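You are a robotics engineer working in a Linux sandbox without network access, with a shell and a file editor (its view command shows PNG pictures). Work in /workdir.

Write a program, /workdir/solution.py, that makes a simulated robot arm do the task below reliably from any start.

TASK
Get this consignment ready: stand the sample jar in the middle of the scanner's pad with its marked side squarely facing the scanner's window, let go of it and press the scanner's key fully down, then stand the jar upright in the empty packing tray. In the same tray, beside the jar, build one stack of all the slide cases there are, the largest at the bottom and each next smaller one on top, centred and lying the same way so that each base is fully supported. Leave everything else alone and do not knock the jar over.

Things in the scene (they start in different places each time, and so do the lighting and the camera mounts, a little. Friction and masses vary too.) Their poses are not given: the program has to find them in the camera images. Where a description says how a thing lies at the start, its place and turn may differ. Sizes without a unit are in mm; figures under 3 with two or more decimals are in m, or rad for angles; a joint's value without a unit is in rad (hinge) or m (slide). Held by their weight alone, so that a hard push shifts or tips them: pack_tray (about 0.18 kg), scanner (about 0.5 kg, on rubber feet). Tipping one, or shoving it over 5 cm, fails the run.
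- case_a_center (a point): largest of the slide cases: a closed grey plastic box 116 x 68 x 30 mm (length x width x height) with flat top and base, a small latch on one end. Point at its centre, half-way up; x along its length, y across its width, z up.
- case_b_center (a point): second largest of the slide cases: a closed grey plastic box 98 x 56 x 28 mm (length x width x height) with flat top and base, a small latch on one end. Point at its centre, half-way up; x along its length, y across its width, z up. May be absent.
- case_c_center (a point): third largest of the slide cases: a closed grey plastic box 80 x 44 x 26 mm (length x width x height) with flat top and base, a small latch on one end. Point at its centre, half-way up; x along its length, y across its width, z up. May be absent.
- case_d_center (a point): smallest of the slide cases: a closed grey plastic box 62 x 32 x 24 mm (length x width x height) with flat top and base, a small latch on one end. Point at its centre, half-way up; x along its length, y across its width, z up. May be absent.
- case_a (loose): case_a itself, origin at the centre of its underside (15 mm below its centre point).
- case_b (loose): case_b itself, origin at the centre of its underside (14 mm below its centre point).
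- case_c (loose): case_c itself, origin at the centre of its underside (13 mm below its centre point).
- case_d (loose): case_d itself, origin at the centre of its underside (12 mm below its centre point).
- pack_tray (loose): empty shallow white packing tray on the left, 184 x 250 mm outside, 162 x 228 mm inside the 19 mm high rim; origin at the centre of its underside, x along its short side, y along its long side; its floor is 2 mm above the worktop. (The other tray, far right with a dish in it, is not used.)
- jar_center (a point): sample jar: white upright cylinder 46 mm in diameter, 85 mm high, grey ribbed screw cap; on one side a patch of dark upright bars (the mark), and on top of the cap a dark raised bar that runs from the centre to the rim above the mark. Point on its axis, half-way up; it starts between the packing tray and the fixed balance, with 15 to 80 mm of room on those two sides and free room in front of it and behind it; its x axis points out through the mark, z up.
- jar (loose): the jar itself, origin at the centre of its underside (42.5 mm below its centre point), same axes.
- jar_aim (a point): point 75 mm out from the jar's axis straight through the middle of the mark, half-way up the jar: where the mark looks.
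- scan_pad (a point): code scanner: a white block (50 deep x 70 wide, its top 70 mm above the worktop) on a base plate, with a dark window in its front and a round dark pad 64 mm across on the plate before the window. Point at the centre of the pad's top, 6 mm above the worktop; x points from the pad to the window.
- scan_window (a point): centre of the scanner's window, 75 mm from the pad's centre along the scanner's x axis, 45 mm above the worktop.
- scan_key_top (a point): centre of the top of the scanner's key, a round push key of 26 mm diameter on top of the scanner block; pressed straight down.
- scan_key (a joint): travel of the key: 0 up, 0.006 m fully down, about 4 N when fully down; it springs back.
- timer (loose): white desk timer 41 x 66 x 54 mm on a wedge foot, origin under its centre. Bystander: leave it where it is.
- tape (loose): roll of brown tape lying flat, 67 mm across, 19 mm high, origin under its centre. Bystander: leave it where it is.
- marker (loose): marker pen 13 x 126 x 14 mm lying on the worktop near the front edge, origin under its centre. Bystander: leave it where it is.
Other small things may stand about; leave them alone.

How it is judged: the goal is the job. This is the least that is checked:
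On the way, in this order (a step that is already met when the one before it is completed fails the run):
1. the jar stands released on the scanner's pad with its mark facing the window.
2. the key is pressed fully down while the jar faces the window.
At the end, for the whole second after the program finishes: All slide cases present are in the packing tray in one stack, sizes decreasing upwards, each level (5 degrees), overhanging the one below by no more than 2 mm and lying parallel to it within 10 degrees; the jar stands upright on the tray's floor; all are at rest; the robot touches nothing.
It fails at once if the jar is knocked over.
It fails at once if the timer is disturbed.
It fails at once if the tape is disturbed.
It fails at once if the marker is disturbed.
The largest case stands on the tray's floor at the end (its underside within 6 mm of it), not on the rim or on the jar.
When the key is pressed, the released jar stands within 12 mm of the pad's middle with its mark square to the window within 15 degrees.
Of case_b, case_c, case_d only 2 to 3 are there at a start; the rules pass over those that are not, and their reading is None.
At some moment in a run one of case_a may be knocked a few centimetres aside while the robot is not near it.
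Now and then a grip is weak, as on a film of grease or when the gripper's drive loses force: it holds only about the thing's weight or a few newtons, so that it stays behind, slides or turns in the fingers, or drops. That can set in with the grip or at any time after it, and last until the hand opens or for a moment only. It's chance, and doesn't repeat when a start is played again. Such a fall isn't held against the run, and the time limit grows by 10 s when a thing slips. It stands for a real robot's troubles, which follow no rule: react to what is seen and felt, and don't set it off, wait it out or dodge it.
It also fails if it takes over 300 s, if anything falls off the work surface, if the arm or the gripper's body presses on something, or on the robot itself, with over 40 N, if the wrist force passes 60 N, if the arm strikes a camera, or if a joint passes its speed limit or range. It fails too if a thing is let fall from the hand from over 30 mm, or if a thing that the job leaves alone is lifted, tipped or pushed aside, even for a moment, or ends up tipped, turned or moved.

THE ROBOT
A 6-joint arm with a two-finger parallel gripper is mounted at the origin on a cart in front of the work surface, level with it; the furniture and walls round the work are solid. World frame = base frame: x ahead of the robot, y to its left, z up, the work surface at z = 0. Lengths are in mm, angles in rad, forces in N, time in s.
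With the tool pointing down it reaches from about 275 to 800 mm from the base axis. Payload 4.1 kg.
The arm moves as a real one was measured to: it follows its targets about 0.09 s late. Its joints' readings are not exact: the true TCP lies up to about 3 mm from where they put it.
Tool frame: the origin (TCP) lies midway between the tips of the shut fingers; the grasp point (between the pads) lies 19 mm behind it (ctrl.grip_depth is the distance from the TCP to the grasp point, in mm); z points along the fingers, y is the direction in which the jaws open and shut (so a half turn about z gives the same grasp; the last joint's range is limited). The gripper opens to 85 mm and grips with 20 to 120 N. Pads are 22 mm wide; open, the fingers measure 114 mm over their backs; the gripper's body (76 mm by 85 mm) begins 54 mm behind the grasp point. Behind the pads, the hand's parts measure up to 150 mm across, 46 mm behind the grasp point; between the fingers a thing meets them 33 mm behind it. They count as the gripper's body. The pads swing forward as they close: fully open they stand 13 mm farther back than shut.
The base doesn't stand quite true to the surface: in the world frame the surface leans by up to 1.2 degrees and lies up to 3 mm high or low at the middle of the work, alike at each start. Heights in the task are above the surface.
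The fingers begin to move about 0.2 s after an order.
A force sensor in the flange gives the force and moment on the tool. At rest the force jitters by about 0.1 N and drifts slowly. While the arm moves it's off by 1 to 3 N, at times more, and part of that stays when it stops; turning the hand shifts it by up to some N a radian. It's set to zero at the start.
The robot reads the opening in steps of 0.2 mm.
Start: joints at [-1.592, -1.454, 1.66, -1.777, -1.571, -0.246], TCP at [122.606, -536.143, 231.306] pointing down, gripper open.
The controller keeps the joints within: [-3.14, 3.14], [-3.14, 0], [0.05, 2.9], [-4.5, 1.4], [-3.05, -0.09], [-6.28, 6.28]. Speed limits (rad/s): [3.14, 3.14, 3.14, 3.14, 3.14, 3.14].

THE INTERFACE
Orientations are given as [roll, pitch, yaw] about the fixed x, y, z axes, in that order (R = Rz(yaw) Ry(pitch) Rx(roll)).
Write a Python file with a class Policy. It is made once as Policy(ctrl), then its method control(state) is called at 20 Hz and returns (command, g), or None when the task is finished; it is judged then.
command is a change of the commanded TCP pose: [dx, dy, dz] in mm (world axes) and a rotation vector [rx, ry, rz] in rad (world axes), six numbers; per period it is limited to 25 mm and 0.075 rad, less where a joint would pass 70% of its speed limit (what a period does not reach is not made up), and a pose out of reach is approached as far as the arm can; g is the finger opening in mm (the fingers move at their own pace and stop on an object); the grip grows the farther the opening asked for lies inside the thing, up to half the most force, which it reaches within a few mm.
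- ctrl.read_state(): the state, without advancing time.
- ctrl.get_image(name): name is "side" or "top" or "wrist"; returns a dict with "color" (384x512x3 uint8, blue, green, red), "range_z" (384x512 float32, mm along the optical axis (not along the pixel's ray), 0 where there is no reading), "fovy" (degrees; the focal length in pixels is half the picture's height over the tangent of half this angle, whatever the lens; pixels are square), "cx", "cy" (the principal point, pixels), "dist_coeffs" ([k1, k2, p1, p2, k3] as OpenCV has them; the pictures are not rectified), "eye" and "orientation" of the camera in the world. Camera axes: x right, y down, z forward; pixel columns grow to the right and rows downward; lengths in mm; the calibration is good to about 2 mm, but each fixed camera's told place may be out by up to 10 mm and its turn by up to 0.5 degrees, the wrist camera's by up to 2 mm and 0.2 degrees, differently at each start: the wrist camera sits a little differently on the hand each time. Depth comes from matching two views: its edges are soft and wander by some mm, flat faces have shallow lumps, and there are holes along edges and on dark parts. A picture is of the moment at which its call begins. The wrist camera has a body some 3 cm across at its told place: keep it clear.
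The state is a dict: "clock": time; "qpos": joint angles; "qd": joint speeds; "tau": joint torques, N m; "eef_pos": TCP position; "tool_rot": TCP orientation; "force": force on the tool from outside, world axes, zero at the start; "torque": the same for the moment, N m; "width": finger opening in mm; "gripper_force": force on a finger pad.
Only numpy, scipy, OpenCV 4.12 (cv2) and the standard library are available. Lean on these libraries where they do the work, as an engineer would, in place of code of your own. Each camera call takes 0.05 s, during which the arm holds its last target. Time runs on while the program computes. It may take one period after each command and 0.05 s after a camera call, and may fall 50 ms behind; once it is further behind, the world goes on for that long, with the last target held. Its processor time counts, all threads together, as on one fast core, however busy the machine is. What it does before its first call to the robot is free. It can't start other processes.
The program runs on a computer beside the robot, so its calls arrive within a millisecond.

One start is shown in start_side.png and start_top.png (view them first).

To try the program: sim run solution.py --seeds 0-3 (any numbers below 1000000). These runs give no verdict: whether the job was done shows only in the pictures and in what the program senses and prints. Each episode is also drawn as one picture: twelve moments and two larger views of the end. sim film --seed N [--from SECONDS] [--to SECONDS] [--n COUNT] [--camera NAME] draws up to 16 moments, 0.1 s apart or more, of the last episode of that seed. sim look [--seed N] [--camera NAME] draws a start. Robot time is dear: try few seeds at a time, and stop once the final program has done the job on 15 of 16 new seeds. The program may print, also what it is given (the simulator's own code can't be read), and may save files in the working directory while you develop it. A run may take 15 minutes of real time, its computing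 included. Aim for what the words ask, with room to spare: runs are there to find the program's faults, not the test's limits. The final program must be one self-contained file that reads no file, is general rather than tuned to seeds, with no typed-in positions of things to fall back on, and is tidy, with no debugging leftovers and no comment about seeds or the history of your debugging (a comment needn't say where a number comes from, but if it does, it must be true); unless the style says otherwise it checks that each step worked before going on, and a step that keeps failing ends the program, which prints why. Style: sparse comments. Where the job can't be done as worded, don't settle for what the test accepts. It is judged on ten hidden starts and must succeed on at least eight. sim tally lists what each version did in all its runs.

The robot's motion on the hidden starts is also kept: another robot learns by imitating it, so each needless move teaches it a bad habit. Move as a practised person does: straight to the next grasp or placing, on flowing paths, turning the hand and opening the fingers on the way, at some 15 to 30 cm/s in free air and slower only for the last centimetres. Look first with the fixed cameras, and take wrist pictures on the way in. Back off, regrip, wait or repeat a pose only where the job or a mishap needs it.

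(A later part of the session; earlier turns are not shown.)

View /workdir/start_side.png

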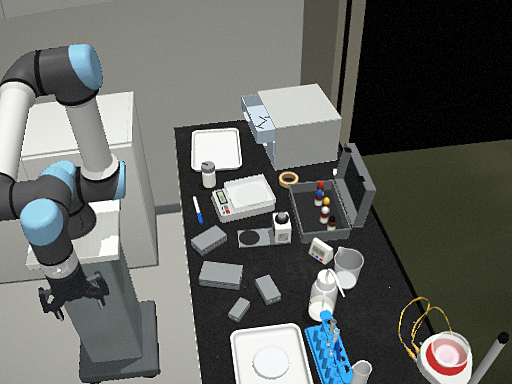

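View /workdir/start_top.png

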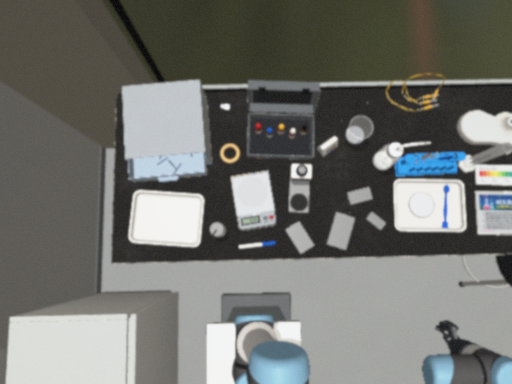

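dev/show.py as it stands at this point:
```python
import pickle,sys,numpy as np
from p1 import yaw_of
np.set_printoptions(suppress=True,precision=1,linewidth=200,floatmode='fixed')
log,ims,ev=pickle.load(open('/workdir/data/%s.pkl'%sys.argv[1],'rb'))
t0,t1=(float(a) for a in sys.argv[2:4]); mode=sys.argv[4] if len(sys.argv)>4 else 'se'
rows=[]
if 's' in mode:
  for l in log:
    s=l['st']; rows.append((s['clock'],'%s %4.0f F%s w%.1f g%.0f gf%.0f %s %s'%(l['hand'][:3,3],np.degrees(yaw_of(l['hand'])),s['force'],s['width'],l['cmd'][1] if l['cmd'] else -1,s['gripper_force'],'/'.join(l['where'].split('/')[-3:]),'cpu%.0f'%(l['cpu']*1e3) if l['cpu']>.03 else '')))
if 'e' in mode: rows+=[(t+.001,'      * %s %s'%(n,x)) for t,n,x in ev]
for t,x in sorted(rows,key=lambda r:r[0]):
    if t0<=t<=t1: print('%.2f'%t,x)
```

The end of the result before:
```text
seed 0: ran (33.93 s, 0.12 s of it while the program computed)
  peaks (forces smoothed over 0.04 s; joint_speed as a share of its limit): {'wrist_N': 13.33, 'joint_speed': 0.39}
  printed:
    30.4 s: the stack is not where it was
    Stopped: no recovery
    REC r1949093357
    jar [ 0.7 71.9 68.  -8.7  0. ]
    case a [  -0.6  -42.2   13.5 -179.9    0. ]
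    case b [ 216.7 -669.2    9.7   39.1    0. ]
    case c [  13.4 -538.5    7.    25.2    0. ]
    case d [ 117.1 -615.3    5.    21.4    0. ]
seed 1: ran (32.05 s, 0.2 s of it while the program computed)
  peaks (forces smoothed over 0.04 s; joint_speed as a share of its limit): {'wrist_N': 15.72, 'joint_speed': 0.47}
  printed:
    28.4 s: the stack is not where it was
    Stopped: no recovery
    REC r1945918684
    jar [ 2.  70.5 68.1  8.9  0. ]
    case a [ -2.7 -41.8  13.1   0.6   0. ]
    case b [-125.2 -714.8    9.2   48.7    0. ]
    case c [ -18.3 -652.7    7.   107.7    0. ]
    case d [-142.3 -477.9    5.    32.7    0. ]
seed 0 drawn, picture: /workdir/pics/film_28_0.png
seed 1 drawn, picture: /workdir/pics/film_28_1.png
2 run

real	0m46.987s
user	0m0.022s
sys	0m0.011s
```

View /workdir/pics/film_28_0.png

```bash
cd /workdir/dev; python3 show.py r1949093357 2.5 14; python3 show.py r1949093357 14 40 e
```

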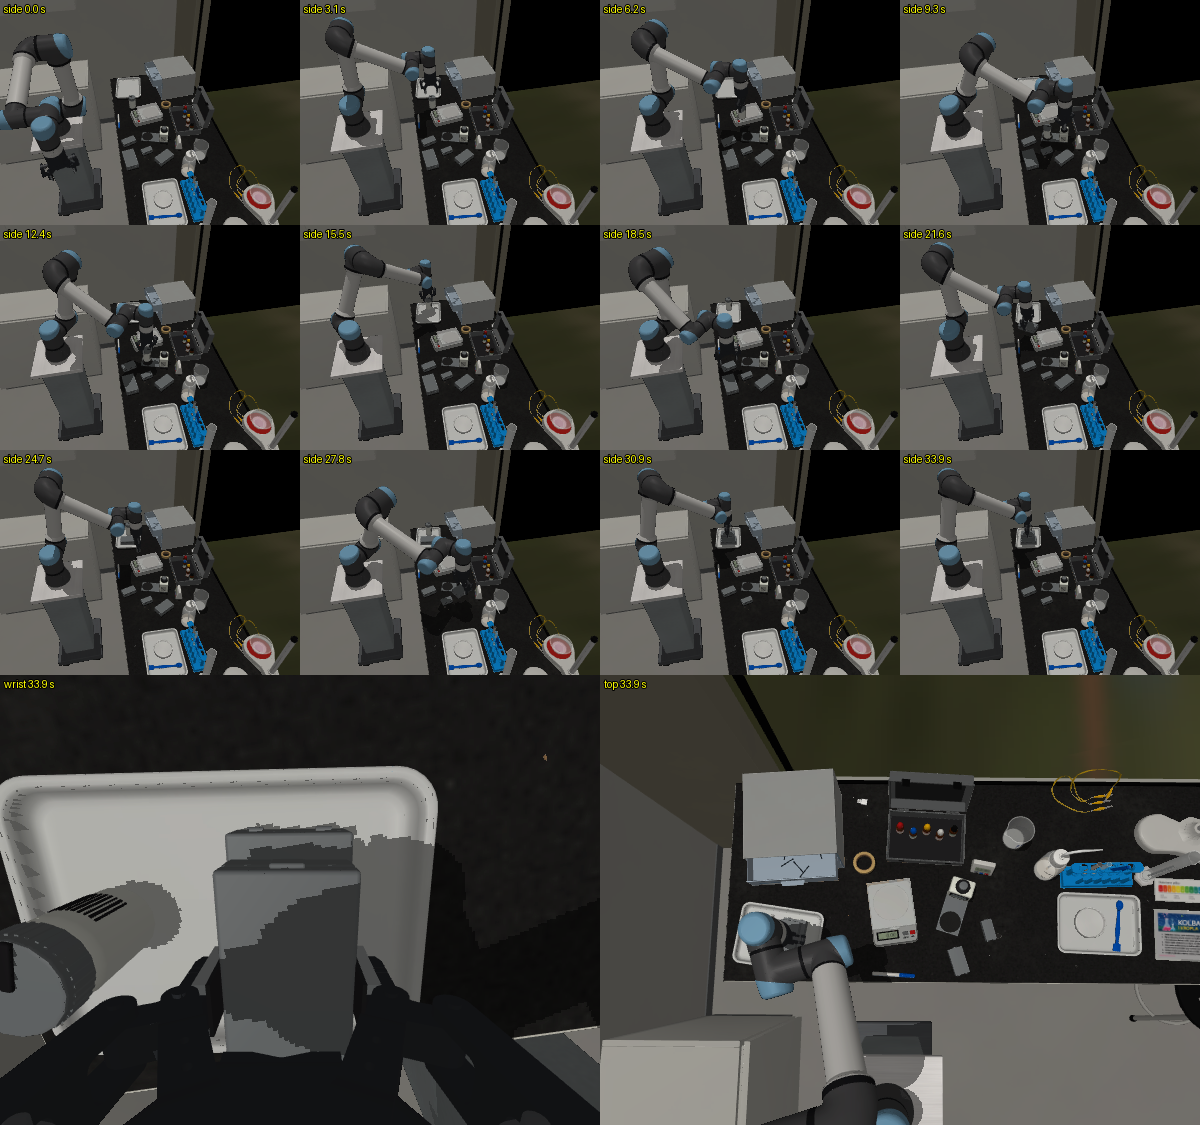

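```text
2.52 [415.4 -27.7 142.7]   51 F[-7.7 -9.0  0.3] w63.9 g64 gf0 pick/approach/until 
2.53       * match L46 score 0.61 seen 0.18 0ms
2.53       * locate L46 None 0ms
2.62 [426.8  -7.3 139.9]   56 F[ -7.4 -11.0  -0.2] w63.9 g64 gf0 pick/approach/until 
2.67 [432.7   2.7 138.4]   59 F[-6.7 -9.7 -0.2] w63.9 g64 gf0 pick/approach/until 
2.73 [440.5  15.9 136.4]   62 F[-5.7 -9.2 -1.2] w63.9 g64 gf0 pick/approach/until 
2.77 [448.9  30.3 134.1]   66 F[-4.8 -8.1 -1.5] w63.9 g64 gf0 pick/approach/until 
2.83 [456.8  44.2 131.7]   69 F[-5.2 -8.6  0.3] w63.9 g64 gf0 pick/approach/until 
2.88 [464.1  57.1 129.5]   72 F[-4.3 -9.6 -0.5] w63.9 g64 gf0 pick/approach/until 
2.92 [471.1  69.4 127.4]   75 F[-3.4 -9.7 -0.6] w63.9 g64 gf0 pick/approach/look 
2.98 [477.9  81.2 125.3]   78 F[ -4.7 -10.5  -0.1] w63.9 g64 gf0 pick/approach/until 
2.98       * match L46 score 0.94 seen 0.99 4ms
2.98       * locate L46 [493.1 117.9  84.7 143.7   0. ] 4ms
2.98       * find_mark [493.1 117.9  84.7 143.4   0. ] 0ms
3.08 [488.4 100.0 121.4]   83 F[ -3.9 -10.4   0.3] w63.9 g64 gf0 pick/approach/look 
3.12 [491.4 106.7 119.8]   85 F[ -3.1 -10.1  -0.9] w63.9 g64 gf0 present_jar/pick/until 
3.13       * match L46 score 0.93 seen 0.97 4ms
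3.13       * locate L46 [493.5 118.   84.8 143.4   0. ] 4ms
3.13       * find_mark [493.5 118.   84.8 143.3   0. ] 0ms
3.23 [493.8 115.4 117.4]   87 F[ -3.3 -10.5   1.0] w63.9 g64 gf0 present_jar/pick/until 
3.27 [493.7 117.0 115.9]   87 F[-3.8 -9.7  1.3] w63.9 g64 gf0 present_jar/pick/until 
3.33 [493.6 117.7 112.9]   88 F[ -3.6 -10.4   0.9] w63.9 g64 gf0 present_jar/pick/until 
3.38 [493.7 118.0 108.0]   88 F[ -4.1 -10.7   1.1] w63.9 g64 gf0 present_jar/pick/until 
3.42 [493.8 118.0 101.1]   88 F[ -4.1 -10.5   1.1] w63.9 g64 gf0 present_jar/pick/until 
3.48 [493.8 118.0  92.2]   88 F[-3.9 -9.9  0.5] w63.9 g64 gf0 present_jar/pick/until 
3.52 [493.7 118.0  82.6]   88 F[-3.2 -9.9 -0.8] w63.9 g64 gf0 present_jar/pick/until 
3.58 [493.6 118.0  73.4]   88 F[ -3.8 -10.4  -1.2] w63.9 g64 gf0 present_jar/pick/until 
3.62 [493.4 118.0  65.7]   88 F[ -4.0 -11.0  -2.1] w63.9 g31 gf0 present_jar/pick/fingers 
3.67 [493.3 118.0  60.0]   88 F[-4.3 -9.9 -1.3] w63.9 g31 gf0 present_jar/pick/fingers 
3.73 [493.2 118.0  56.7]   88 F[ -4.2 -10.3  -1.4] w63.9 g31 gf0 present_jar/pick/fingers 
3.77 [493.3 118.0  55.3]   88 F[ -3.8 -10.4  -0.7] w63.9 g31 gf0 present_jar/pick/fingers 
3.83 [493.4 118.0  54.8]   88 F[ -3.9 -10.5  -0.3] w63.9 g31 gf0 present_jar/pick/fingers 
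3.88 [493.5 118.0  54.7]   88 F[ -3.6 -10.6  -0.3] w58.1 g31 gf0 present_jar/pick/fingers 
3.92 [493.5 118.0  54.7]   88 F[ -3.8 -10.4  -0.3] w50.8 g31 gf0 present_jar/pick/fingers 
3.98 [493.6 118.0  54.9]   88 F[ -1.4 -10.7   3.9] w44.5 g31 gf62 present_jar/pick/fingers 
4.03 [493.8 118.0  55.1]   88 F[ -4.0 -10.2   3.4] w44.5 g31 gf61 put/approach/until 
4.08 [493.7 118.0  55.1]   88 F[ -3.7 -10.1   2.6] w44.5 g31 gf61 put/approach/until 
4.12 [493.6 118.0  55.2]   88 F[ -3.5 -10.5  -1.7] w44.5 g31 gf61 put/approach/until 
4.17 [493.3 118.0  55.8]   88 F[ -3.8 -10.2  -2.7] w44.5 g31 gf61 put/approach/until 
4.22 [493.2 118.0  58.0]   88 F[ -3.0 -10.6  -2.9] w44.5 g31 gf61 put/approach/until 
4.28 [493.1 118.0  62.2]   88 F[ -3.4 -10.3  -3.2] w44.5 g31 gf61 put/approach/until 
4.33 [493.2 118.0  68.6]   88 F[ -4.7 -10.1  -3.8] w44.5 g31 gf61 put/approach/until 
4.38 [493.2 118.0  77.0]   88 F[-4.2 -9.6 -2.8] w44.5 g31 gf61 put/approach/until 
4.42 [493.4 117.7  87.0]   87 F[-3.9 -9.7 -2.4] w44.5 g31 gf61 put/approach/look 
4.47 [493.5 117.1  98.1]   87 F[-3.5 -8.5 -4.3] w44.5 g31 gf61 put/approach/until 
4.48       * match L46 score 0.85 seen 0.84 0ms
4.48       * locate L46 [494.  117.1 127.6 142.8   0.1] 0ms
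4.48       * find_in_hand jar [ 0.1 -0.5 29.5 55.8  0. ] 4ms
4.48       * find_mark [494.  117.1 127.6 142.7   0.1] 0ms
4.58 [494.6 113.9 119.1]   85 F[-3.7 -8.4 -4.0] w44.5 g31 gf61 put/approach/until 
4.62 [494.5 110.7 127.5]   84 F[-4.1 -9.9 -1.7] w44.5 g31 gf61 put/approach/until 
4.67 [495.5 106.1 136.0]   81 F[-4.2 -9.5 -0.3] w44.5 g31 gf61 put/approach/until 
4.72 [496.5 100.7 141.9]   78 F[-4.6 -9.1 -0.7] w44.5 g31 gf61 put/approach/until 
4.78 [497.4  94.6 145.4]   75 F[ -5.3 -10.1  -0.4] w44.5 g31 gf61 put/approach/until 
4.83 [498.3  88.1 147.0]   72 F[-4.8 -9.0 -1.8] w44.5 g31 gf61 put/approach/until 
4.88 [499.2  81.4 147.5]   68 F[-5.3 -9.2 -1.9] w44.5 g31 gf61 put/approach/look 
4.92 [500.2  74.6 147.5]   65 F[-5.3 -7.7 -1.6] w44.5 g31 gf61 put/approach/until 
4.93       * match L46 score 0.91 seen 0.84 0ms
4.93       * locate L46 [500.7  74.3 177.  120.1   0. ] 4ms
4.93       * find_in_hand jar [-0.  -0.6 29.5 55.6  0. ] 4ms
4.93       * find_mark [500.7  74.3 177.  120.5   0. ] 0ms
5.03 [501.8  63.6 147.5]   59 F[-6.0 -7.0 -1.7] w44.5 g31 gf61 put/approach/until 
5.08 [502.6  58.4 147.5]   56 F[-6.3 -8.0 -2.3] w44.5 g31 gf61 put/approach/until 
5.12 [503.7  51.4 147.5]   52 F[-7.4 -7.6 -2.5] w44.5 g31 gf61 put/approach/until 
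5.17 [504.9  43.7 147.5]   48 F[-7.1 -8.6 -2.0] w44.5 g31 gf61 put/approach/until 
5.22 [506.1  35.9 147.5]   44 F[-5.4 -7.6 -1.6] w44.5 g31 gf61 put/approach/until 
5.28 [507.3  28.1 147.5]   40 F[-6.7 -7.6 -2.1] w44.5 g31 gf61 put/approach/until 
5.33 [508.4  20.8 147.5]   36 F[-7.2 -6.1 -3.1] w44.5 g31 gf61 put/approach/look 
5.38 [509.5  13.8 147.5]   32 F[-6.9 -5.0 -1.5] w44.5 g31 gf61 put/approach/until 
5.38       * match L46 score 0.90 seen 0.81 0ms
5.38       * locate L46 [510.   13.  177.   88.3   0. ] 0ms
5.38       * find_in_hand jar [-0.1 -1.  29.5 56.   0. ] 0ms
5.38       * find_mark [510.   13.  177.   88.6   0. ] 4ms
5.47 [511.2   2.8 147.5]   27 F[-7.2 -3.9 -1.7] w44.5 g31 gf61 put/approach/until 
5.53 [511.9  -2.4 147.5]   24 F[-7.1 -4.6 -1.0] w44.5 g31 gf61 put/approach/until 
5.58 [513.0  -9.4 147.5]   20 F[-7.0 -4.2 -1.5] w44.5 g31 gf61 put/approach/until 
5.62 [514.2 -17.0 147.5]   16 F[-7.0 -3.8 -2.3] w44.5 g31 gf61 put/approach/until 
5.67 [515.4 -24.9 147.5]   12 F[-6.2 -4.1 -1.2] w44.5 g31 gf61 put/approach/until 
5.72 [516.6 -32.7 147.5]    8 F[-5.5 -4.6 -0.6] w44.5 g31 gf61 put/approach/until 
5.78 [517.7 -40.0 147.5]    4 F[-6.6 -3.9 -1.8] w44.5 g31 gf61 put/approach/look 
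5.83 [518.8 -47.0 147.5]    0 F[-6.2 -3.1 -1.7] w44.5 g31 gf61 put/approach/until 
5.83       * match L46 score 0.88 seen 0.83 0ms
5.83       * locate L46 [518.9 -47.8 177.   56.3   0. ] 4ms
5.83       * find_in_hand jar [ 0.  -0.8 29.5 56.2  0. ] 4ms
5.83       * find_mark [518.9 -47.8 177.   55.7   0. ] 0ms
5.92 [520.5 -58.0 147.4]   -6 F[-5.8 -1.2 -1.3] w44.5 g31 gf61 put/approach/until 
5.97 [521.2 -63.1 147.4]   -9 F[-5.9 -1.2 -0.9] w44.5 g31 gf61 put/approach/until 
6.03 [522.4 -70.1 147.4]  -12 F[-6.1 -0.8 -1.2] w44.5 g31 gf61 put/approach/until 
6.08 [523.6 -77.8 147.5]  -16 F[-5.7 -0.4 -1.8] w44.5 g31 gf61 put/approach/until 
6.12 [524.8 -85.7 147.5]  -20 F[-5.4 -1.1 -1.9] w44.5 g31 gf61 put/approach/until 
6.17 [526.0 -93.4 147.5]  -25 F[-5.4 -1.5 -0.6] w44.5 g31 gf61 put/approach/until 
6.22 [ 527.0 -100.7  147.5]  -28 F[-5.6 -2.1 -2.0] w44.5 g31 gf61 put/approach/look 
6.28 [ 528.1 -107.7  147.4]  -32 F[-5.0  0.2 -1.4] w44.5 g31 gf61 put/approach/until 
6.28       * match L46 score 0.89 seen 0.84 0ms
6.28       * locate L46 [ 527.1 -108.7  176.9   23.5    0. ] 4ms
6.28       * find_in_hand jar [-0.3 -1.4 29.5 55.6  0. ] 4ms
6.28       * find_mark [ 527.1 -108.7  176.9   23.6    0. ] 0ms
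6.28       * match L64 score 0.79 seen 0.92 0ms
6.28       * locate L64 [ 542.3 -183.3    6.4  -17.3    0. ] 4ms
6.38 [ 529.8 -118.7  146.5]  -38 F[-3.5  1.1 -1.4] w44.5 g31 gf61 put/approach/until 
6.42 [ 531.1 -123.8  145.0]  -41 F[-5.1  1.1 -1.2] w44.5 g31 gf61 put/approach/until 
6.47 [ 532.9 -130.5  142.0]  -45 F[-4.1  0.8 -0.3] w44.5 g31 gf61 put/approach/until 
6.53 [ 535.1 -137.7  137.4]  -49 F[-3.5 -0.9 -1.4] w44.5 g31 gf61 put/approach/until 
6.58 [ 537.1 -145.1  131.4]  -53 F[-2.9  0.5 -1.1] w44.5 g31 gf61 put/approach/until 
6.62 [ 538.8 -152.6  124.5]  -57 F[-2.6 -0.0 -1.5] w44.5 g31 gf61 put/approach/until 
6.67 [ 540.0 -159.5  117.8]  -61 F[-2.0  0.0 -1.5] w44.5 g31 gf61 put/approach/look 
6.72 [ 541.1 -165.9  111.2]  -64 F[-0.9  0.5 -0.5] w44.5 g31 gf61 present_jar/put/until 
6.73       * match L46 score 0.86 seen 0.87 0ms
6.73       * locate L46 [ 540.3 -166.4  140.7   -8.1    0. ] 0ms
6.73       * find_in_hand jar [ 0.2 -0.9 29.5 55.8  0. ] 4ms
6.73       * find_mark [ 540.3 -166.4  140.7   -7.5    0. ] 0ms
6.73       * match L64 score 0.78 seen 0.70 0ms
6.73       * locate L64 [ 541.9 -182.8    6.7  -17.3    0. ] 0ms
6.83 [ 542.2 -175.3   99.1]  -69 F[-0.6  0.8 -0.3] w44.5 g31 gf61 present_jar/put/until 
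6.88 [ 543.0 -178.4   93.3]  -71 F[-0.4 -0.1  0.1] w44.5 g31 gf61 present_jar/put/until 
6.92 [ 543.1 -180.7   85.9]  -72 F[-1.3  0.1 -1.2] w44.5 g31 gf61 present_jar/put/until 
6.97 [ 542.9 -181.9   78.5]  -73 F[-0.8  0.2 -1.9] w44.5 g31 gf61 present_jar/put/feel_down 
7.03 [ 542.7 -182.2   72.2]  -74 F[-0.5 -0.7 -3.5] w44.5 g31 gf61 present_jar/put/feel_down 
7.08 [ 542.5 -182.3   67.9]  -74 F[-0.7  0.5 -2.4] w44.5 g31 gf61 present_jar/put/feel_down 
7.12 [ 542.5 -182.3   65.5]  -74 F[-1.0  0.6 -1.6] w44.5 g31 gf61 present_jar/put/feel_down 
7.17 [ 542.5 -182.3   64.4]  -74 F[-0.8  0.9 -1.6] w44.5 g31 gf61 present_jar/put/feel_down 
7.22 [ 542.6 -182.3   63.8]  -74 F[-0.4  0.8 -1.5] w44.5 g31 gf61 present_jar/put/feel_down 
7.28 [ 542.6 -182.3   63.3]  -74 F[-0.1  0.7 -1.9] w44.5 g31 gf61 present_jar/put/feel_down 
7.33 [ 542.6 -182.3   62.8]  -74 F[-0.1  0.4 -1.7] w44.5 g31 gf61 present_jar/put/feel_down 
7.38 [ 542.7 -182.3   62.4]  -74 F[ 0.1  0.3 -1.7] w44.5 g31 gf61 present_jar/put/feel_down 
7.42 [ 542.8 -182.4   62.2]  -74 F[-2.5  1.3  7.2] w44.5 g60 gf62 present_jar/put/fingers 
7.47 [ 543.0 -182.6   62.0]  -74 F[-2.9  1.7 11.5] w44.5 g60 gf62 present_jar/put/fingers 
7.53 [ 543.1 -182.6   62.0]  -74 F[-3.0  1.9 12.6] w44.5 g60 gf63 present_jar/put/fingers 
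7.58 [ 543.1 -182.6   62.0]  -74 F[-3.0  2.0 12.5] w44.5 g60 gf63 present_jar/put/fingers 
7.62 [ 543.2 -182.6   62.0]  -74 F[-3.1  2.0 11.9] w44.5 g60 gf63 present_jar/put/fingers 
7.67 [ 542.9 -182.5   61.5]  -74 F[-0.3  0.6 -0.3] w50.3 g60 gf0 present_jar/put/fingers 
7.72 [ 542.8 -182.4   61.3]  -74 F[-0.2  0.4 -0.4] w57.6 g60 gf0 present_jar/put/fingers 
7.78 [ 542.8 -182.4   61.2]  -74 F[ 0.1  0.6 -0.4] w60.0 g60 gf0 present_jar/put/until 
7.83 [ 542.8 -182.4   61.2]  -74 F[ 0.1  0.5 -0.5] w60.0 g60 gf0 present_jar/put/until 
7.88 [ 542.7 -182.4   61.4]  -74 F[ 0.2  0.8 -1.0] w60.0 g60 gf0 present_jar/put/until 
7.92 [ 542.6 -182.3   62.5]  -74 F[ 0.0  0.7 -1.5] w60.0 g60 gf0 present_jar/put/look 
7.97 [ 542.5 -182.2   65.6]  -74 F[-0.9 -0.1 -3.0] w60.0 g60 gf0 attempt/press_key/until 
7.98       * match L46 score 0.91 seen 0.99 0ms
7.98       * locate L46 [ 542.2 -182.6   91.8  -17.3    0. ] 0ms
7.98       * find_mark [ 542.2 -182.6   91.8  -19.     0. ] 4ms
8.07 [ 542.8 -182.4   77.0]  -74 F[ 0.1  1.0 -2.9] w60.0 g0 gf0 press_key/approach/until 
8.12 [ 542.5 -182.3   84.3]  -74 F[-1.4  0.7 -0.7] w60.0 g0 gf0 press_key/approach/until 
8.18 [ 542.9 -182.4   93.0]  -74 F[-1.4  0.7  0.0] w60.0 g0 gf0 press_key/approach/until 
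8.22 [ 543.9 -182.8  101.1]  -74 F[-2.0  0.7  0.8] w60.0 g0 gf0 press_key/approach/until 
8.28 [ 546.2 -183.5  108.2]  -74 F[-1.5  0.8  0.9] w60.0 g0 gf0 press_key/approach/until 
8.32 [ 550.4 -184.9  113.3]  -74 F[-1.9 -0.9  1.7] w54.2 g0 gf0 press_key/approach/until 
8.38 [ 556.8 -186.9  116.0]  -74 F[-2.4  0.0  0.1] w46.8 g0 gf0 press_key/approach/until 
8.43 [ 565.2 -189.6  116.8]  -74 F[-1.8  0.3  0.4] w39.3 g0 gf0 press_key/approach/until 
8.47 [ 575.4 -192.9  117.0]  -74 F[-1.6  0.1  0.0] w31.8 g0 gf0 press_key/approach/until 
8.53 [ 586.8 -196.5  117.0]  -74 F[-1.4  0.8 -1.0] w24.3 g0 gf0 press_key/approach/look 
8.57 [ 598.7 -200.4  116.9]  -74 F[-1.7  0.1 -1.3] w16.7 g0 gf0 attempt/press_key/fingers 
8.58       * match L26 score 0.89 seen 1.00 4ms
8.58       * locate L26 [ 636.3 -214.4   93.1  -17.3    0. ] 4ms
8.68 [ 618.2 -206.7  116.6]  -74 F[-1.4  0.2 -0.7] w1.7 g0 gf0 attempt/press_key/until 
8.72 [ 625.1 -209.0  116.6]  -74 F[0.8 0.3 0.0] w0.0 g0 gf0 attempt/press_key/until 
8.78 [ 630.8 -211.3  116.7]  -74 F[ 1.8 -0.2  0.1] w0.0 g0 gf0 attempt/press_key/until 
8.82 [ 634.3 -213.0  115.8]  -74 F[0.1 0.4 0.2] w0.0 g0 gf0 attempt/press_key/until 
8.88 [ 635.8 -214.0  112.9]  -74 F[-0.4  0.1  0.3] w0.0 g0 gf0 attempt/press_key/until 
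8.93 [ 636.3 -214.4  108.1]  -74 F[-0.6 -0.1  1.1] w0.0 g0 gf0 attempt/press_key/feel_down 
8.97 [ 636.4 -214.4  102.3]  -74 F[-0.3 -1.1  0.1] w0.0 g0 gf0 attempt/press_key/feel_down 
9.03 [ 636.2 -214.4   97.1]  -74 F[-1.1 -0.4 -0.9] w0.0 g0 gf0 attempt/press_key/feel_down 
9.07 [ 636.1 -214.3   93.6]  -74 F[-1.0 -0.4 -0.9] w0.0 g0 gf0 attempt/press_key/feel_down 
9.12 [ 636.2 -214.3   92.0]  -74 F[-0.8  0.3  0.8] w0.0 g0 gf1 attempt/press_key/feel_down 
9.18 [ 636.2 -214.4   91.4]  -74 F[-1.8  0.8  1.5] w-0.0 g0 gf1 attempt/press_key/feel_down 
9.22 [ 636.2 -214.3   91.0]  -74 F[-2.1  0.5  1.5] w-0.0 g0 gf1 attempt/press_key/feel_down 
9.28 [ 636.3 -214.4   90.8]  -74 F[-2.1  1.1  2.3] w-0.0 g0 gf1 attempt/press_key/feel_down 
9.32 [ 636.3 -214.4   90.5]  -74 F[-2.1  1.0  2.1] w-0.0 g0 gf1 attempt/press_key/feel_down 
9.38 [ 636.3 -214.4   90.3]  -74 F[-1.8  1.1  2.1] w-0.0 g0 gf1 attempt/press_key/feel_down 
9.43 [ 636.3 -214.4   90.0]  -74 F[-2.3  0.9  2.2] w-0.0 g0 gf1 attempt/press_key/feel_down 
9.47 [ 636.3 -214.4   89.7]  -74 F[-1.9  0.9  2.2] w-0.0 g0 gf1 attempt/press_key/feel_down 
9.53 [ 636.3 -214.4   89.4]  -74 F[-2.0  0.9  2.0] w-0.0 g0 gf1 attempt/press_key/feel_down 
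9.57 [ 636.3 -214.4   89.1]  -74 F[-2.3  0.9  2.3] w-0.0 g0 gf1 attempt/press_key/feel_down 
9.62 [ 636.3 -214.4   88.8]  -74 F[-2.1  1.0  2.8] w-0.0 g0 gf1 attempt/press_key/feel_down 
9.68 [ 636.3 -214.4   88.5]  -74 F[-2.7  0.3  2.8] w-0.0 g0 gf1 attempt/press_key/feel_down 
9.72 [ 636.3 -214.4   88.2]  -74 F[-2.6  0.5  2.6] w-0.0 g0 gf1 attempt/press_key/feel_down 
9.78 [ 636.3 -214.4   88.0]  -74 F[-2.7  0.4  3.1] w-0.0 g0 gf1 attempt/press_key/feel_down 
9.82 [ 636.3 -214.4   87.7]  -74 F[-2.3  0.4  3.1] w-0.0 g0 gf2 attempt/press_key/feel_down 
9.88 [ 636.3 -214.4   87.4]  -74 F[-2.6  0.7  3.4] w-0.0 g0 gf2 attempt/press_key/feel_down 
9.93 [ 636.3 -214.4   87.1]  -74 F[-2.3  0.6  3.8] w-0.0 g0 gf2 attempt/press_key/feel_down 
9.97 [ 636.3 -214.4   86.8]  -74 F[-3.1  0.4  4.0] w-0.0 g0 gf2 attempt/press_key/feel_down 
10.03 [ 636.3 -214.4   86.5]  -74 F[-3.1  0.7  3.4] w-0.0 g0 gf2 attempt/press_key/feel_down 
10.07 [ 636.3 -214.4   86.2]  -74 F[-3.3  0.9  4.2] w-0.0 g0 gf2 attempt/press_key/feel_down 
10.12 [ 636.3 -214.4   86.0]  -74 F[-3.5  1.7  7.0] w0.0 g0 gf3 attempt/press_key/feel_down 
10.18 [ 636.4 -214.4   85.9]  -74 F[-4.7  2.0  9.7] w0.0 g0 gf5 attempt/press_key/until 
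10.22 [ 636.4 -214.5   85.8]  -74 F[-5.9  2.6 11.9] w0.0 g0 gf6 attempt/press_key/until 
10.28 [ 636.4 -214.5   85.8]  -74 F[-6.1  2.4 12.4] w0.0 g0 gf6 attempt/press_key/until 
10.32 [ 636.4 -214.5   85.8]  -74 F[-6.3  2.7 12.4] w0.0 g0 gf6 attempt/press_key/until 
10.38 [ 636.5 -214.5   85.8]  -74 F[-6.0  2.5 12.3] w0.0 g0 gf6 attempt/press_key/until 
10.43 [ 636.5 -214.5   85.8]  -74 F[-5.9  2.4 12.2] w0.0 g0 gf6 attempt/press_key/until 
10.47 [ 636.4 -214.5   85.8]  -74 F[-6.1  2.3 12.2] w0.0 g64 gf6 pick/approach/until 
10.53 [ 636.4 -214.5   85.8]  -74 F[-6.1  2.4 11.6] w0.0 g64 gf6 pick/approach/until 
10.57 [ 636.4 -214.4   86.0]  -74 F[-5.0  1.7  7.6] w0.0 g64 gf4 pick/approach/until 
10.62 [ 636.3 -214.4   86.8]  -74 F[-1.3  0.2  2.8] w-0.0 g64 gf2 pick/approach/until 
10.68 [ 636.2 -214.3   89.6]  -74 F[ 0.3 -0.1  1.0] w-0.0 g64 gf1 pick/approach/until 
10.72 [ 635.7 -214.2   94.5]  -74 F[ 0.1 -0.2 -1.0] w6.0 g64 gf0 pick/approach/until 
10.78 [ 634.2 -213.7  101.2]  -74 F[-0.4 -0.5 -0.4] w13.3 g64 gf0 pick/approach/until 
10.82 [ 631.2 -212.7  108.5]  -74 F[ 0.3 -1.1  0.0] w20.7 g64 gf0 pick/approach/until 
10.88 [ 626.2 -211.1  115.2]  -74 F[ 0.3 -0.4  0.4] w28.2 g64 gf0 pick/approach/until 
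10.93 [ 619.0 -208.7  120.1]  -74 F[ 0.6 -0.9  0.0] w35.7 g64 gf0 pick/approach/until 
10.97 [ 609.6 -205.5  122.7]  -74 F[ 0.8 -0.7  0.6] w43.2 g64 gf0 pick/approach/until 
11.03 [ 598.6 -201.8  123.7]  -74 F[ 0.2 -0.6  0.6] w50.7 g64 gf0 pick/approach/look 
11.07 [ 586.5 -197.7  123.9]  -74 F[ 0.6 -0.1 -1.5] w58.1 g64 gf0 pack_jar/pick/fingers 
11.08       * match L46 score 0.91 seen 0.67 0ms
11.08       * locate L46 [ 540.9 -182.3   91.7  -19.     0. ] 0ms
11.08       * find_mark [ 540.9 -182.3   91.7  -18.9    0. ] 4ms
11.18 [ 565.5 -190.4  124.0]  -74 F[ 0.1 -0.1 -0.9] w63.9 g64 gf0 pack_jar/pick/until 
11.22 [ 557.3 -187.8  124.0]  -74 F[-1.1  0.5  0.1] w63.9 g64 gf0 pack_jar/pick/until 
11.28 [ 550.0 -185.2  123.7]  -74 F[-2.9  0.6  0.0] w63.9 g64 gf0 pack_jar/pick/until 
11.32 [ 545.2 -183.7  122.7]  -74 F[-2.4  0.2  0.2] w63.9 g64 gf0 pack_jar/pick/until 
11.38 [ 542.7 -182.9  120.1]  -74 F[-1.5  0.0  1.2] w63.9 g64 gf0 pack_jar/pick/until 
11.43 [ 541.7 -182.6  115.3]  -74 F[-0.5 -0.4  0.1] w63.9 g64 gf0 pack_jar/pick/until 
11.47 [ 541.4 -182.5  108.1]  -74 F[-0.5  0.4 -0.6] w63.9 g64 gf0 pack_jar/pick/until 
11.53 [ 541.2 -182.5   99.3]  -74 F[-0.8  0.4  0.1] w63.9 g64 gf0 pack_jar/pick/until 
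11.57 [ 541.1 -182.4   89.6]  -74 F[-0.2  0.2 -0.2] w63.9 g64 gf0 pack_jar/pick/until 
11.62 [ 541.0 -182.4   80.3]  -74 F[-1.2 -0.1 -0.3] w63.9 g64 gf0 pack_jar/pick/until 
11.68 [ 540.8 -182.3   72.5]  -74 F[-0.7 -0.8 -1.1] w63.9 g31 gf0 pack_jar/pick/fingers 
11.72 [ 540.7 -182.2   66.9]  -74 F[-0.1 -0.1 -0.8] w63.9 g31 gf0 pack_jar/pick/fingers 
11.78 [ 540.7 -182.2   63.6]  -74 F[-0.4  0.1 -0.9] w63.9 g31 gf0 pack_jar/pick/fingers 
11.82 [ 540.7 -182.2   62.1]  -74 F[-0.3  0.3 -0.6] w63.9 g31 gf0 pack_jar/pick/fingers 
11.88 [ 540.8 -182.3   61.6]  -74 F[-0.3  0.1 -0.7] w63.9 g31 gf0 pack_jar/pick/fingers 
11.93 [ 540.9 -182.3   61.6]  -74 F[-0.3  0.2 -0.4] w58.1 g31 gf0 pack_jar/pick/fingers 
11.97 [ 540.9 -182.3   61.6]  -74 F[ 0.1 -0.0 -0.6] w50.8 g31 gf0 pack_jar/pick/fingers 
12.03 [ 541.0 -182.4   61.8]  -74 F[-1.5 -0.8  4.7] w44.5 g31 gf61 pack_jar/pick/fingers 
12.07 [ 541.1 -182.5   62.0]  -74 F[-0.6  0.4  3.7] w44.5 g31 gf61 put/approach/until 
12.12 [ 541.1 -182.5   62.0]  -74 F[-0.2 -0.0  2.9] w44.5 g31 gf61 put/approach/until 
12.18 [ 541.0 -182.4   62.1]  -74 F[ 0.1 -0.2 -2.0] w44.5 g31 gf61 put/approach/until 
12.22 [ 540.8 -182.3   62.7]  -74 F[-0.5  0.6 -3.1] w44.5 g31 gf61 put/approach/until 
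12.28 [ 540.7 -182.1   64.8]  -74 F[-1.2  0.9 -3.5] w44.5 g31 gf61 put/approach/until 
12.32 [ 540.6 -182.1   69.0]  -74 F[-1.0  1.2 -3.3] w44.5 g31 gf61 put/approach/until 
12.38 [ 540.6 -182.1   75.4]  -74 F[-1.0  0.2 -3.4] w44.5 g31 gf61 put/approach/until 
12.43 [ 540.6 -181.8   83.9]  -74 F[-0.5  0.1 -3.5] w44.5 g31 gf61 put/approach/until 
12.47 [ 540.6 -180.6   93.9]  -74 F[-0.6 -0.5 -1.6] w44.5 g31 gf61 put/approach/until 
12.53 [ 540.6 -178.0  104.6]  -74 F[-1.0 -0.2 -2.2] w44.5 g31 gf61 put/approach/until 
12.57 [ 540.3 -173.4  115.4]  -74 F[-0.3 -0.3 -1.4] w44.5 g31 gf61 put/approach/until 
12.62 [ 540.0 -166.6  125.3]  -74 F[-0.9 -1.1 -1.4] w44.5 g31 gf61 put/approach/until 
12.68 [ 539.5 -157.6  133.8]  -74 F[-1.0 -1.5 -0.9] w44.5 g31 gf61 put/approach/until 
12.72 [ 538.9 -146.6  140.2]  -74 F[-0.6 -1.0 -0.2] w44.5 g31 gf61 put/approach/look 
12.78 [ 538.0 -133.5  144.3]  -74 F[-0.2 -2.6 -1.4] w44.5 g31 gf61 put/approach/until 
12.78       * match L46 score 0.88 seen 0.87 0ms
12.78       * locate L46 [ 538.7 -139.7  173.9  -18.9    0.1] 0ms
12.78       * find_in_hand jar [ 6.2 -1.1 29.6 54.8  0. ] 0ms
12.78       * find_mark [ 538.7 -139.7  173.9    3.3    0.1] 4ms
12.88 [ 536.3 -107.3  147.5]  -74 F[-1.1 -4.1 -1.4] w44.5 g31 gf61 put/approach/until 
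12.93 [535.4 -94.2 147.6]  -74 F[ 0.1 -1.1 -2.1] w44.5 g31 gf61 put/approach/until 
12.97 [534.3 -79.1 147.5]  -74 F[ 0.4 -0.2 -1.5] w44.5 g31 gf61 put/approach/until 
13.03 [533.4 -64.7 147.5]  -74 F[-0.7 -0.9 -1.8] w44.5 g31 gf61 put/approach/until 
13.07 [532.5 -50.6 147.5]  -74 F[ 0.3  0.5 -1.7] w44.5 g31 gf61 put/approach/until 
13.12 [531.5 -36.6 147.5]  -74 F[-1.0 -0.3 -0.9] w44.5 g31 gf61 put/approach/until 
13.18 [530.6 -22.6 147.5]  -74 F[-0.6  0.3 -1.3] w44.5 g31 gf61 put/approach/look 
13.22 [529.7  -8.2 147.5]  -74 F[-0.8 -3.1 -1.8] w44.5 g31 gf61 put/approach/until 
13.23       * match L46 score 0.86 seen 0.86 0ms
13.23       * locate L46 [529.3  -9.2 177.1   3.3   0. ] 4ms
13.23       * find_in_hand jar [ 0.8 -0.7 29.6 77.   0. ] 4ms
13.23       * find_mark [529.3  -9.2 177.1 -18.6   0. ] 0ms
13.32 [527.9  18.4 147.5]  -74 F[-0.8 -4.5 -1.5] w44.5 g31 gf61 put/approach/until 
13.38 [527.1  31.6 147.3]  -74 F[-0.3  0.7 -2.4] w44.5 g31 gf61 put/approach/until 
13.43 [526.2  46.6 146.9]  -74 F[-0.4  1.3 -1.1] w44.5 g31 gf61 put/approach/until 
13.47 [525.3  61.0 146.1]  -74 F[-1.1  0.5 -1.0] w44.5 g31 gf61 put/approach/until 
13.53 [524.3  75.1 144.5]  -74 F[-1.0  1.0 -1.6] w44.5 g31 gf61 put/approach/until 
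13.57 [523.4  89.1 142.6]  -74 F[-0.2 -0.6 -1.9] w44.5 g31 gf61 put/approach/until 
13.62 [522.5 103.1 140.2]  -74 F[-0.9 -0.7 -2.7] w44.5 g31 gf61 put/approach/look 
13.68 [521.6 117.5 137.6]  -74 F[-0.3 -2.4 -1.0] w44.5 g31 gf61 put/approach/until 
13.68       * match L46 score 0.87 seen 0.85 4ms
13.68       * locate L46 [521.2 116.2 167.2 -18.6   0. ] 4ms
13.68       * find_in_hand jar [ 1.2 -0.8 29.6 55.1  0. ] 4ms
13.68       * find_mark [521.2 116.2 167.2 -17.1   0. ] 0ms
13.78 [519.6 144.1 132.6]  -74 F[-0.8 -3.9 -0.1] w44.5 g31 gf61 put/approach/until 
13.82 [519.0 157.3 130.3]  -74 F[-1.4 -0.5 -2.1] w44.5 g31 gf61 put/approach/until 
13.88 [518.0 172.3 127.5]  -74 F[-1.2  1.3 -2.0] w44.5 g31 gf61 put/approach/until 
13.93 [517.0 186.7 124.8]  -74 F[-1.2 -0.9 -1.7] w44.5 g31 gf61 put/approach/until 
13.97 [516.1 200.8 122.2]  -74 F[-1.8  0.1  0.3] w44.5 g31 gf61 put/approach/until 
14.13       * match L46 score 0.89 seen 0.86 0ms
14.13       * locate L46 [513.1 241.8 144.  -17.1   0. ] 0ms
14.13       * find_in_hand jar [ 1.2 -0.6 29.6 56.6  0. ] 0ms
14.13       * find_mark [513.1 241.8 144.  -17.1   0. ] 4ms
14.58       * match L46 score 0.88 seen 0.84 0ms
14.58       * locate L46 [505.  366.6 121.1 -17.1   0. ] 4ms
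14.58       * find_in_hand jar [ 0.9 -0.8 29.6 56.6  0. ] 4ms
14.58       * find_mark [505.  366.6 121.1 -17.7   0. ] 0ms
15.83       * match L46 score 0.89 seen 0.97 0ms
15.83       * locate L46 [503.7 399.4  87.  -17.8   0. ] 0ms
15.83       * find_mark [503.7 399.4  87.  -17.6   0. ] 0ms
18.33       * match L116 score 0.93 seen 0.36 8ms
18.33       * locate L116 None 8ms
18.78       * match L116 score 0.96 seen 0.99 8ms
18.78       * locate L116 [ 416.4 -340.2   30.3   97.5    0.3] 12ms
20.08       * match L116 score 0.91 seen 0.63 0ms
20.08       * locate L116 [ 415.3 -341.3   62.5   98.     0.3] 4ms
20.08       * find_in_hand case a [   2.8   -1.5   32.1 -179.7    0.3] 8ms
20.53       * match L116 score 0.92 seen 0.62 4ms
20.53       * locate L116 [ 426.5 -253.4  122.1  107.8    0.3] 4ms
20.53       * find_in_hand case a [  2.8  -1.   32.2 179.7   0.3] 4ms
20.98       * match L116 score 0.93 seen 0.62 0ms
20.98       * locate L116 [ 441.2 -127.8  122.1  122.2    0.3] 4ms
20.98       * find_in_hand case a [  2.8  -0.7  32.2 179.4   0.3] 4ms
21.43       * match L116 score 0.93 seen 0.62 4ms
21.43       * locate L116 [455.2  -2.5 122.1 138.    0.3] 8ms
21.43       * find_in_hand case a [   2.7   -1.2   32.2 -179.4    0.4] 8ms
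21.88       * match L116 score 0.91 seen 0.61 4ms
21.88       * locate L116 [467.4 124.7 113.  152.3   0.2] 4ms
21.88       * find_in_hand case a [  -0.2   -0.8   28.5 -179.9    0.2] 4ms
22.33       * match L116 score 0.92 seen 0.65 4ms
22.33       * locate L116 [481.5 248.9  75.9 166.3   0. ] 4ms
22.33       * find_in_hand case a [ -0.   -0.8  28.5 179.7   0.2] 4ms
23.58       * match L116 score 0.96 seen 0.77 8ms
23.58       * locate L116 [488.6 286.9  31.9 171.4   0.2] 12ms
25.73       * match L98 score 0.87 seen 0.93 8ms
25.73       * locate L98 [ 604.5 -365.1   28.2   30.1    0. ] 12ms
26.18       * match L98 score 0.97 seen 0.83 4ms
26.18       * locate L98 [ 603.3 -366.    28.7   30.3    0.3] 8ms
27.68       * match L98 score 0.89 seen 0.68 0ms
27.68       * locate L98 [ 601.  -354.9  115.8   29.8    0.1] 4ms
27.68       * find_in_hand case b [-0.5 -1.  27.4  0.3  0.1] 4ms
28.13       * match L98 score 0.92 seen 0.67 0ms
28.13       * locate L98 [ 581.7 -243.6  154.2   23.4    0.1] 4ms
28.13       * find_in_hand case b [-0.5 -1.2 27.5  0.5  0.1] 4ms
28.58       * match L98 score 0.92 seen 0.66 4ms
28.58       * locate L98 [ 559.8 -119.7  145.8   16.2    0.2] 4ms
28.58       * find_in_hand case b [-0.5 -1.3 27.5  0.7  0.2] 4ms
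29.03       * match L98 score 0.92 seen 0.68 0ms
29.03       * locate L98 [541.9   5.2 127.9   8.5   0.1] 4ms
29.03       * find_in_hand case b [ 3.7 -1.1 27.5  0.3  0.1] 4ms
29.48       * match L98 score 0.92 seen 0.66 0ms
29.48       * locate L98 [516.  128.7 110.    1.3   0.1] 4ms
29.48       * find_in_hand case b [-0.3 -1.1 27.5  0.5  0.1] 8ms
29.48       * match L116 score 0.94 seen 0.67 8ms
29.48       * locate L116 [484.9 287.   32.5 171.3   0.2] 12ms
29.93       * match L98 score 0.91 seen 0.68 0ms
29.93       * locate L98 [490.6 248.2  92.7  -6.9   0.1] 4ms
29.93       * find_in_hand case b [-0.5 -4.8 27.5  0.2  0.1] 4ms
29.93       * match L116 score 1.00 seen 0.33 8ms
29.93       * locate L116 None 8ms
30.08       * match L98 score 0.91 seen 0.68 4ms
30.08       * locate L98 [486.3 277.2  87.6  -8.1   0. ] 4ms
30.08       * find_in_hand case b [-0.5 -1.3 27.5  0.5  0.1] 4ms
30.08       * match L116 score 0.94 seen 0.26 8ms
30.08       * locate L116 None 8ms
30.23       * match L98 score 0.92 seen 0.68 4ms
30.23       * locate L98 [484.6 286.2  85.4  -8.8   0. ] 8ms
30.23       * find_in_hand case b [-0.5 -1.3 27.4  0.3  0.1] 8ms
30.23       * match L116 score 0.69 seen 0.37 8ms
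30.23       * locate L116 None 8ms
30.38       * match L98 score 0.92 seen 0.67 4ms
30.38       * locate L98 [484.6 286.8  85.3  -8.9   0. ] 4ms
30.38       * find_in_hand case b [-0.5 -1.3 27.4  0.3  0.1] 4ms
30.38       * match L116 score 0.68 seen 0.38 12ms
30.38       * locate L116 None 12ms
```

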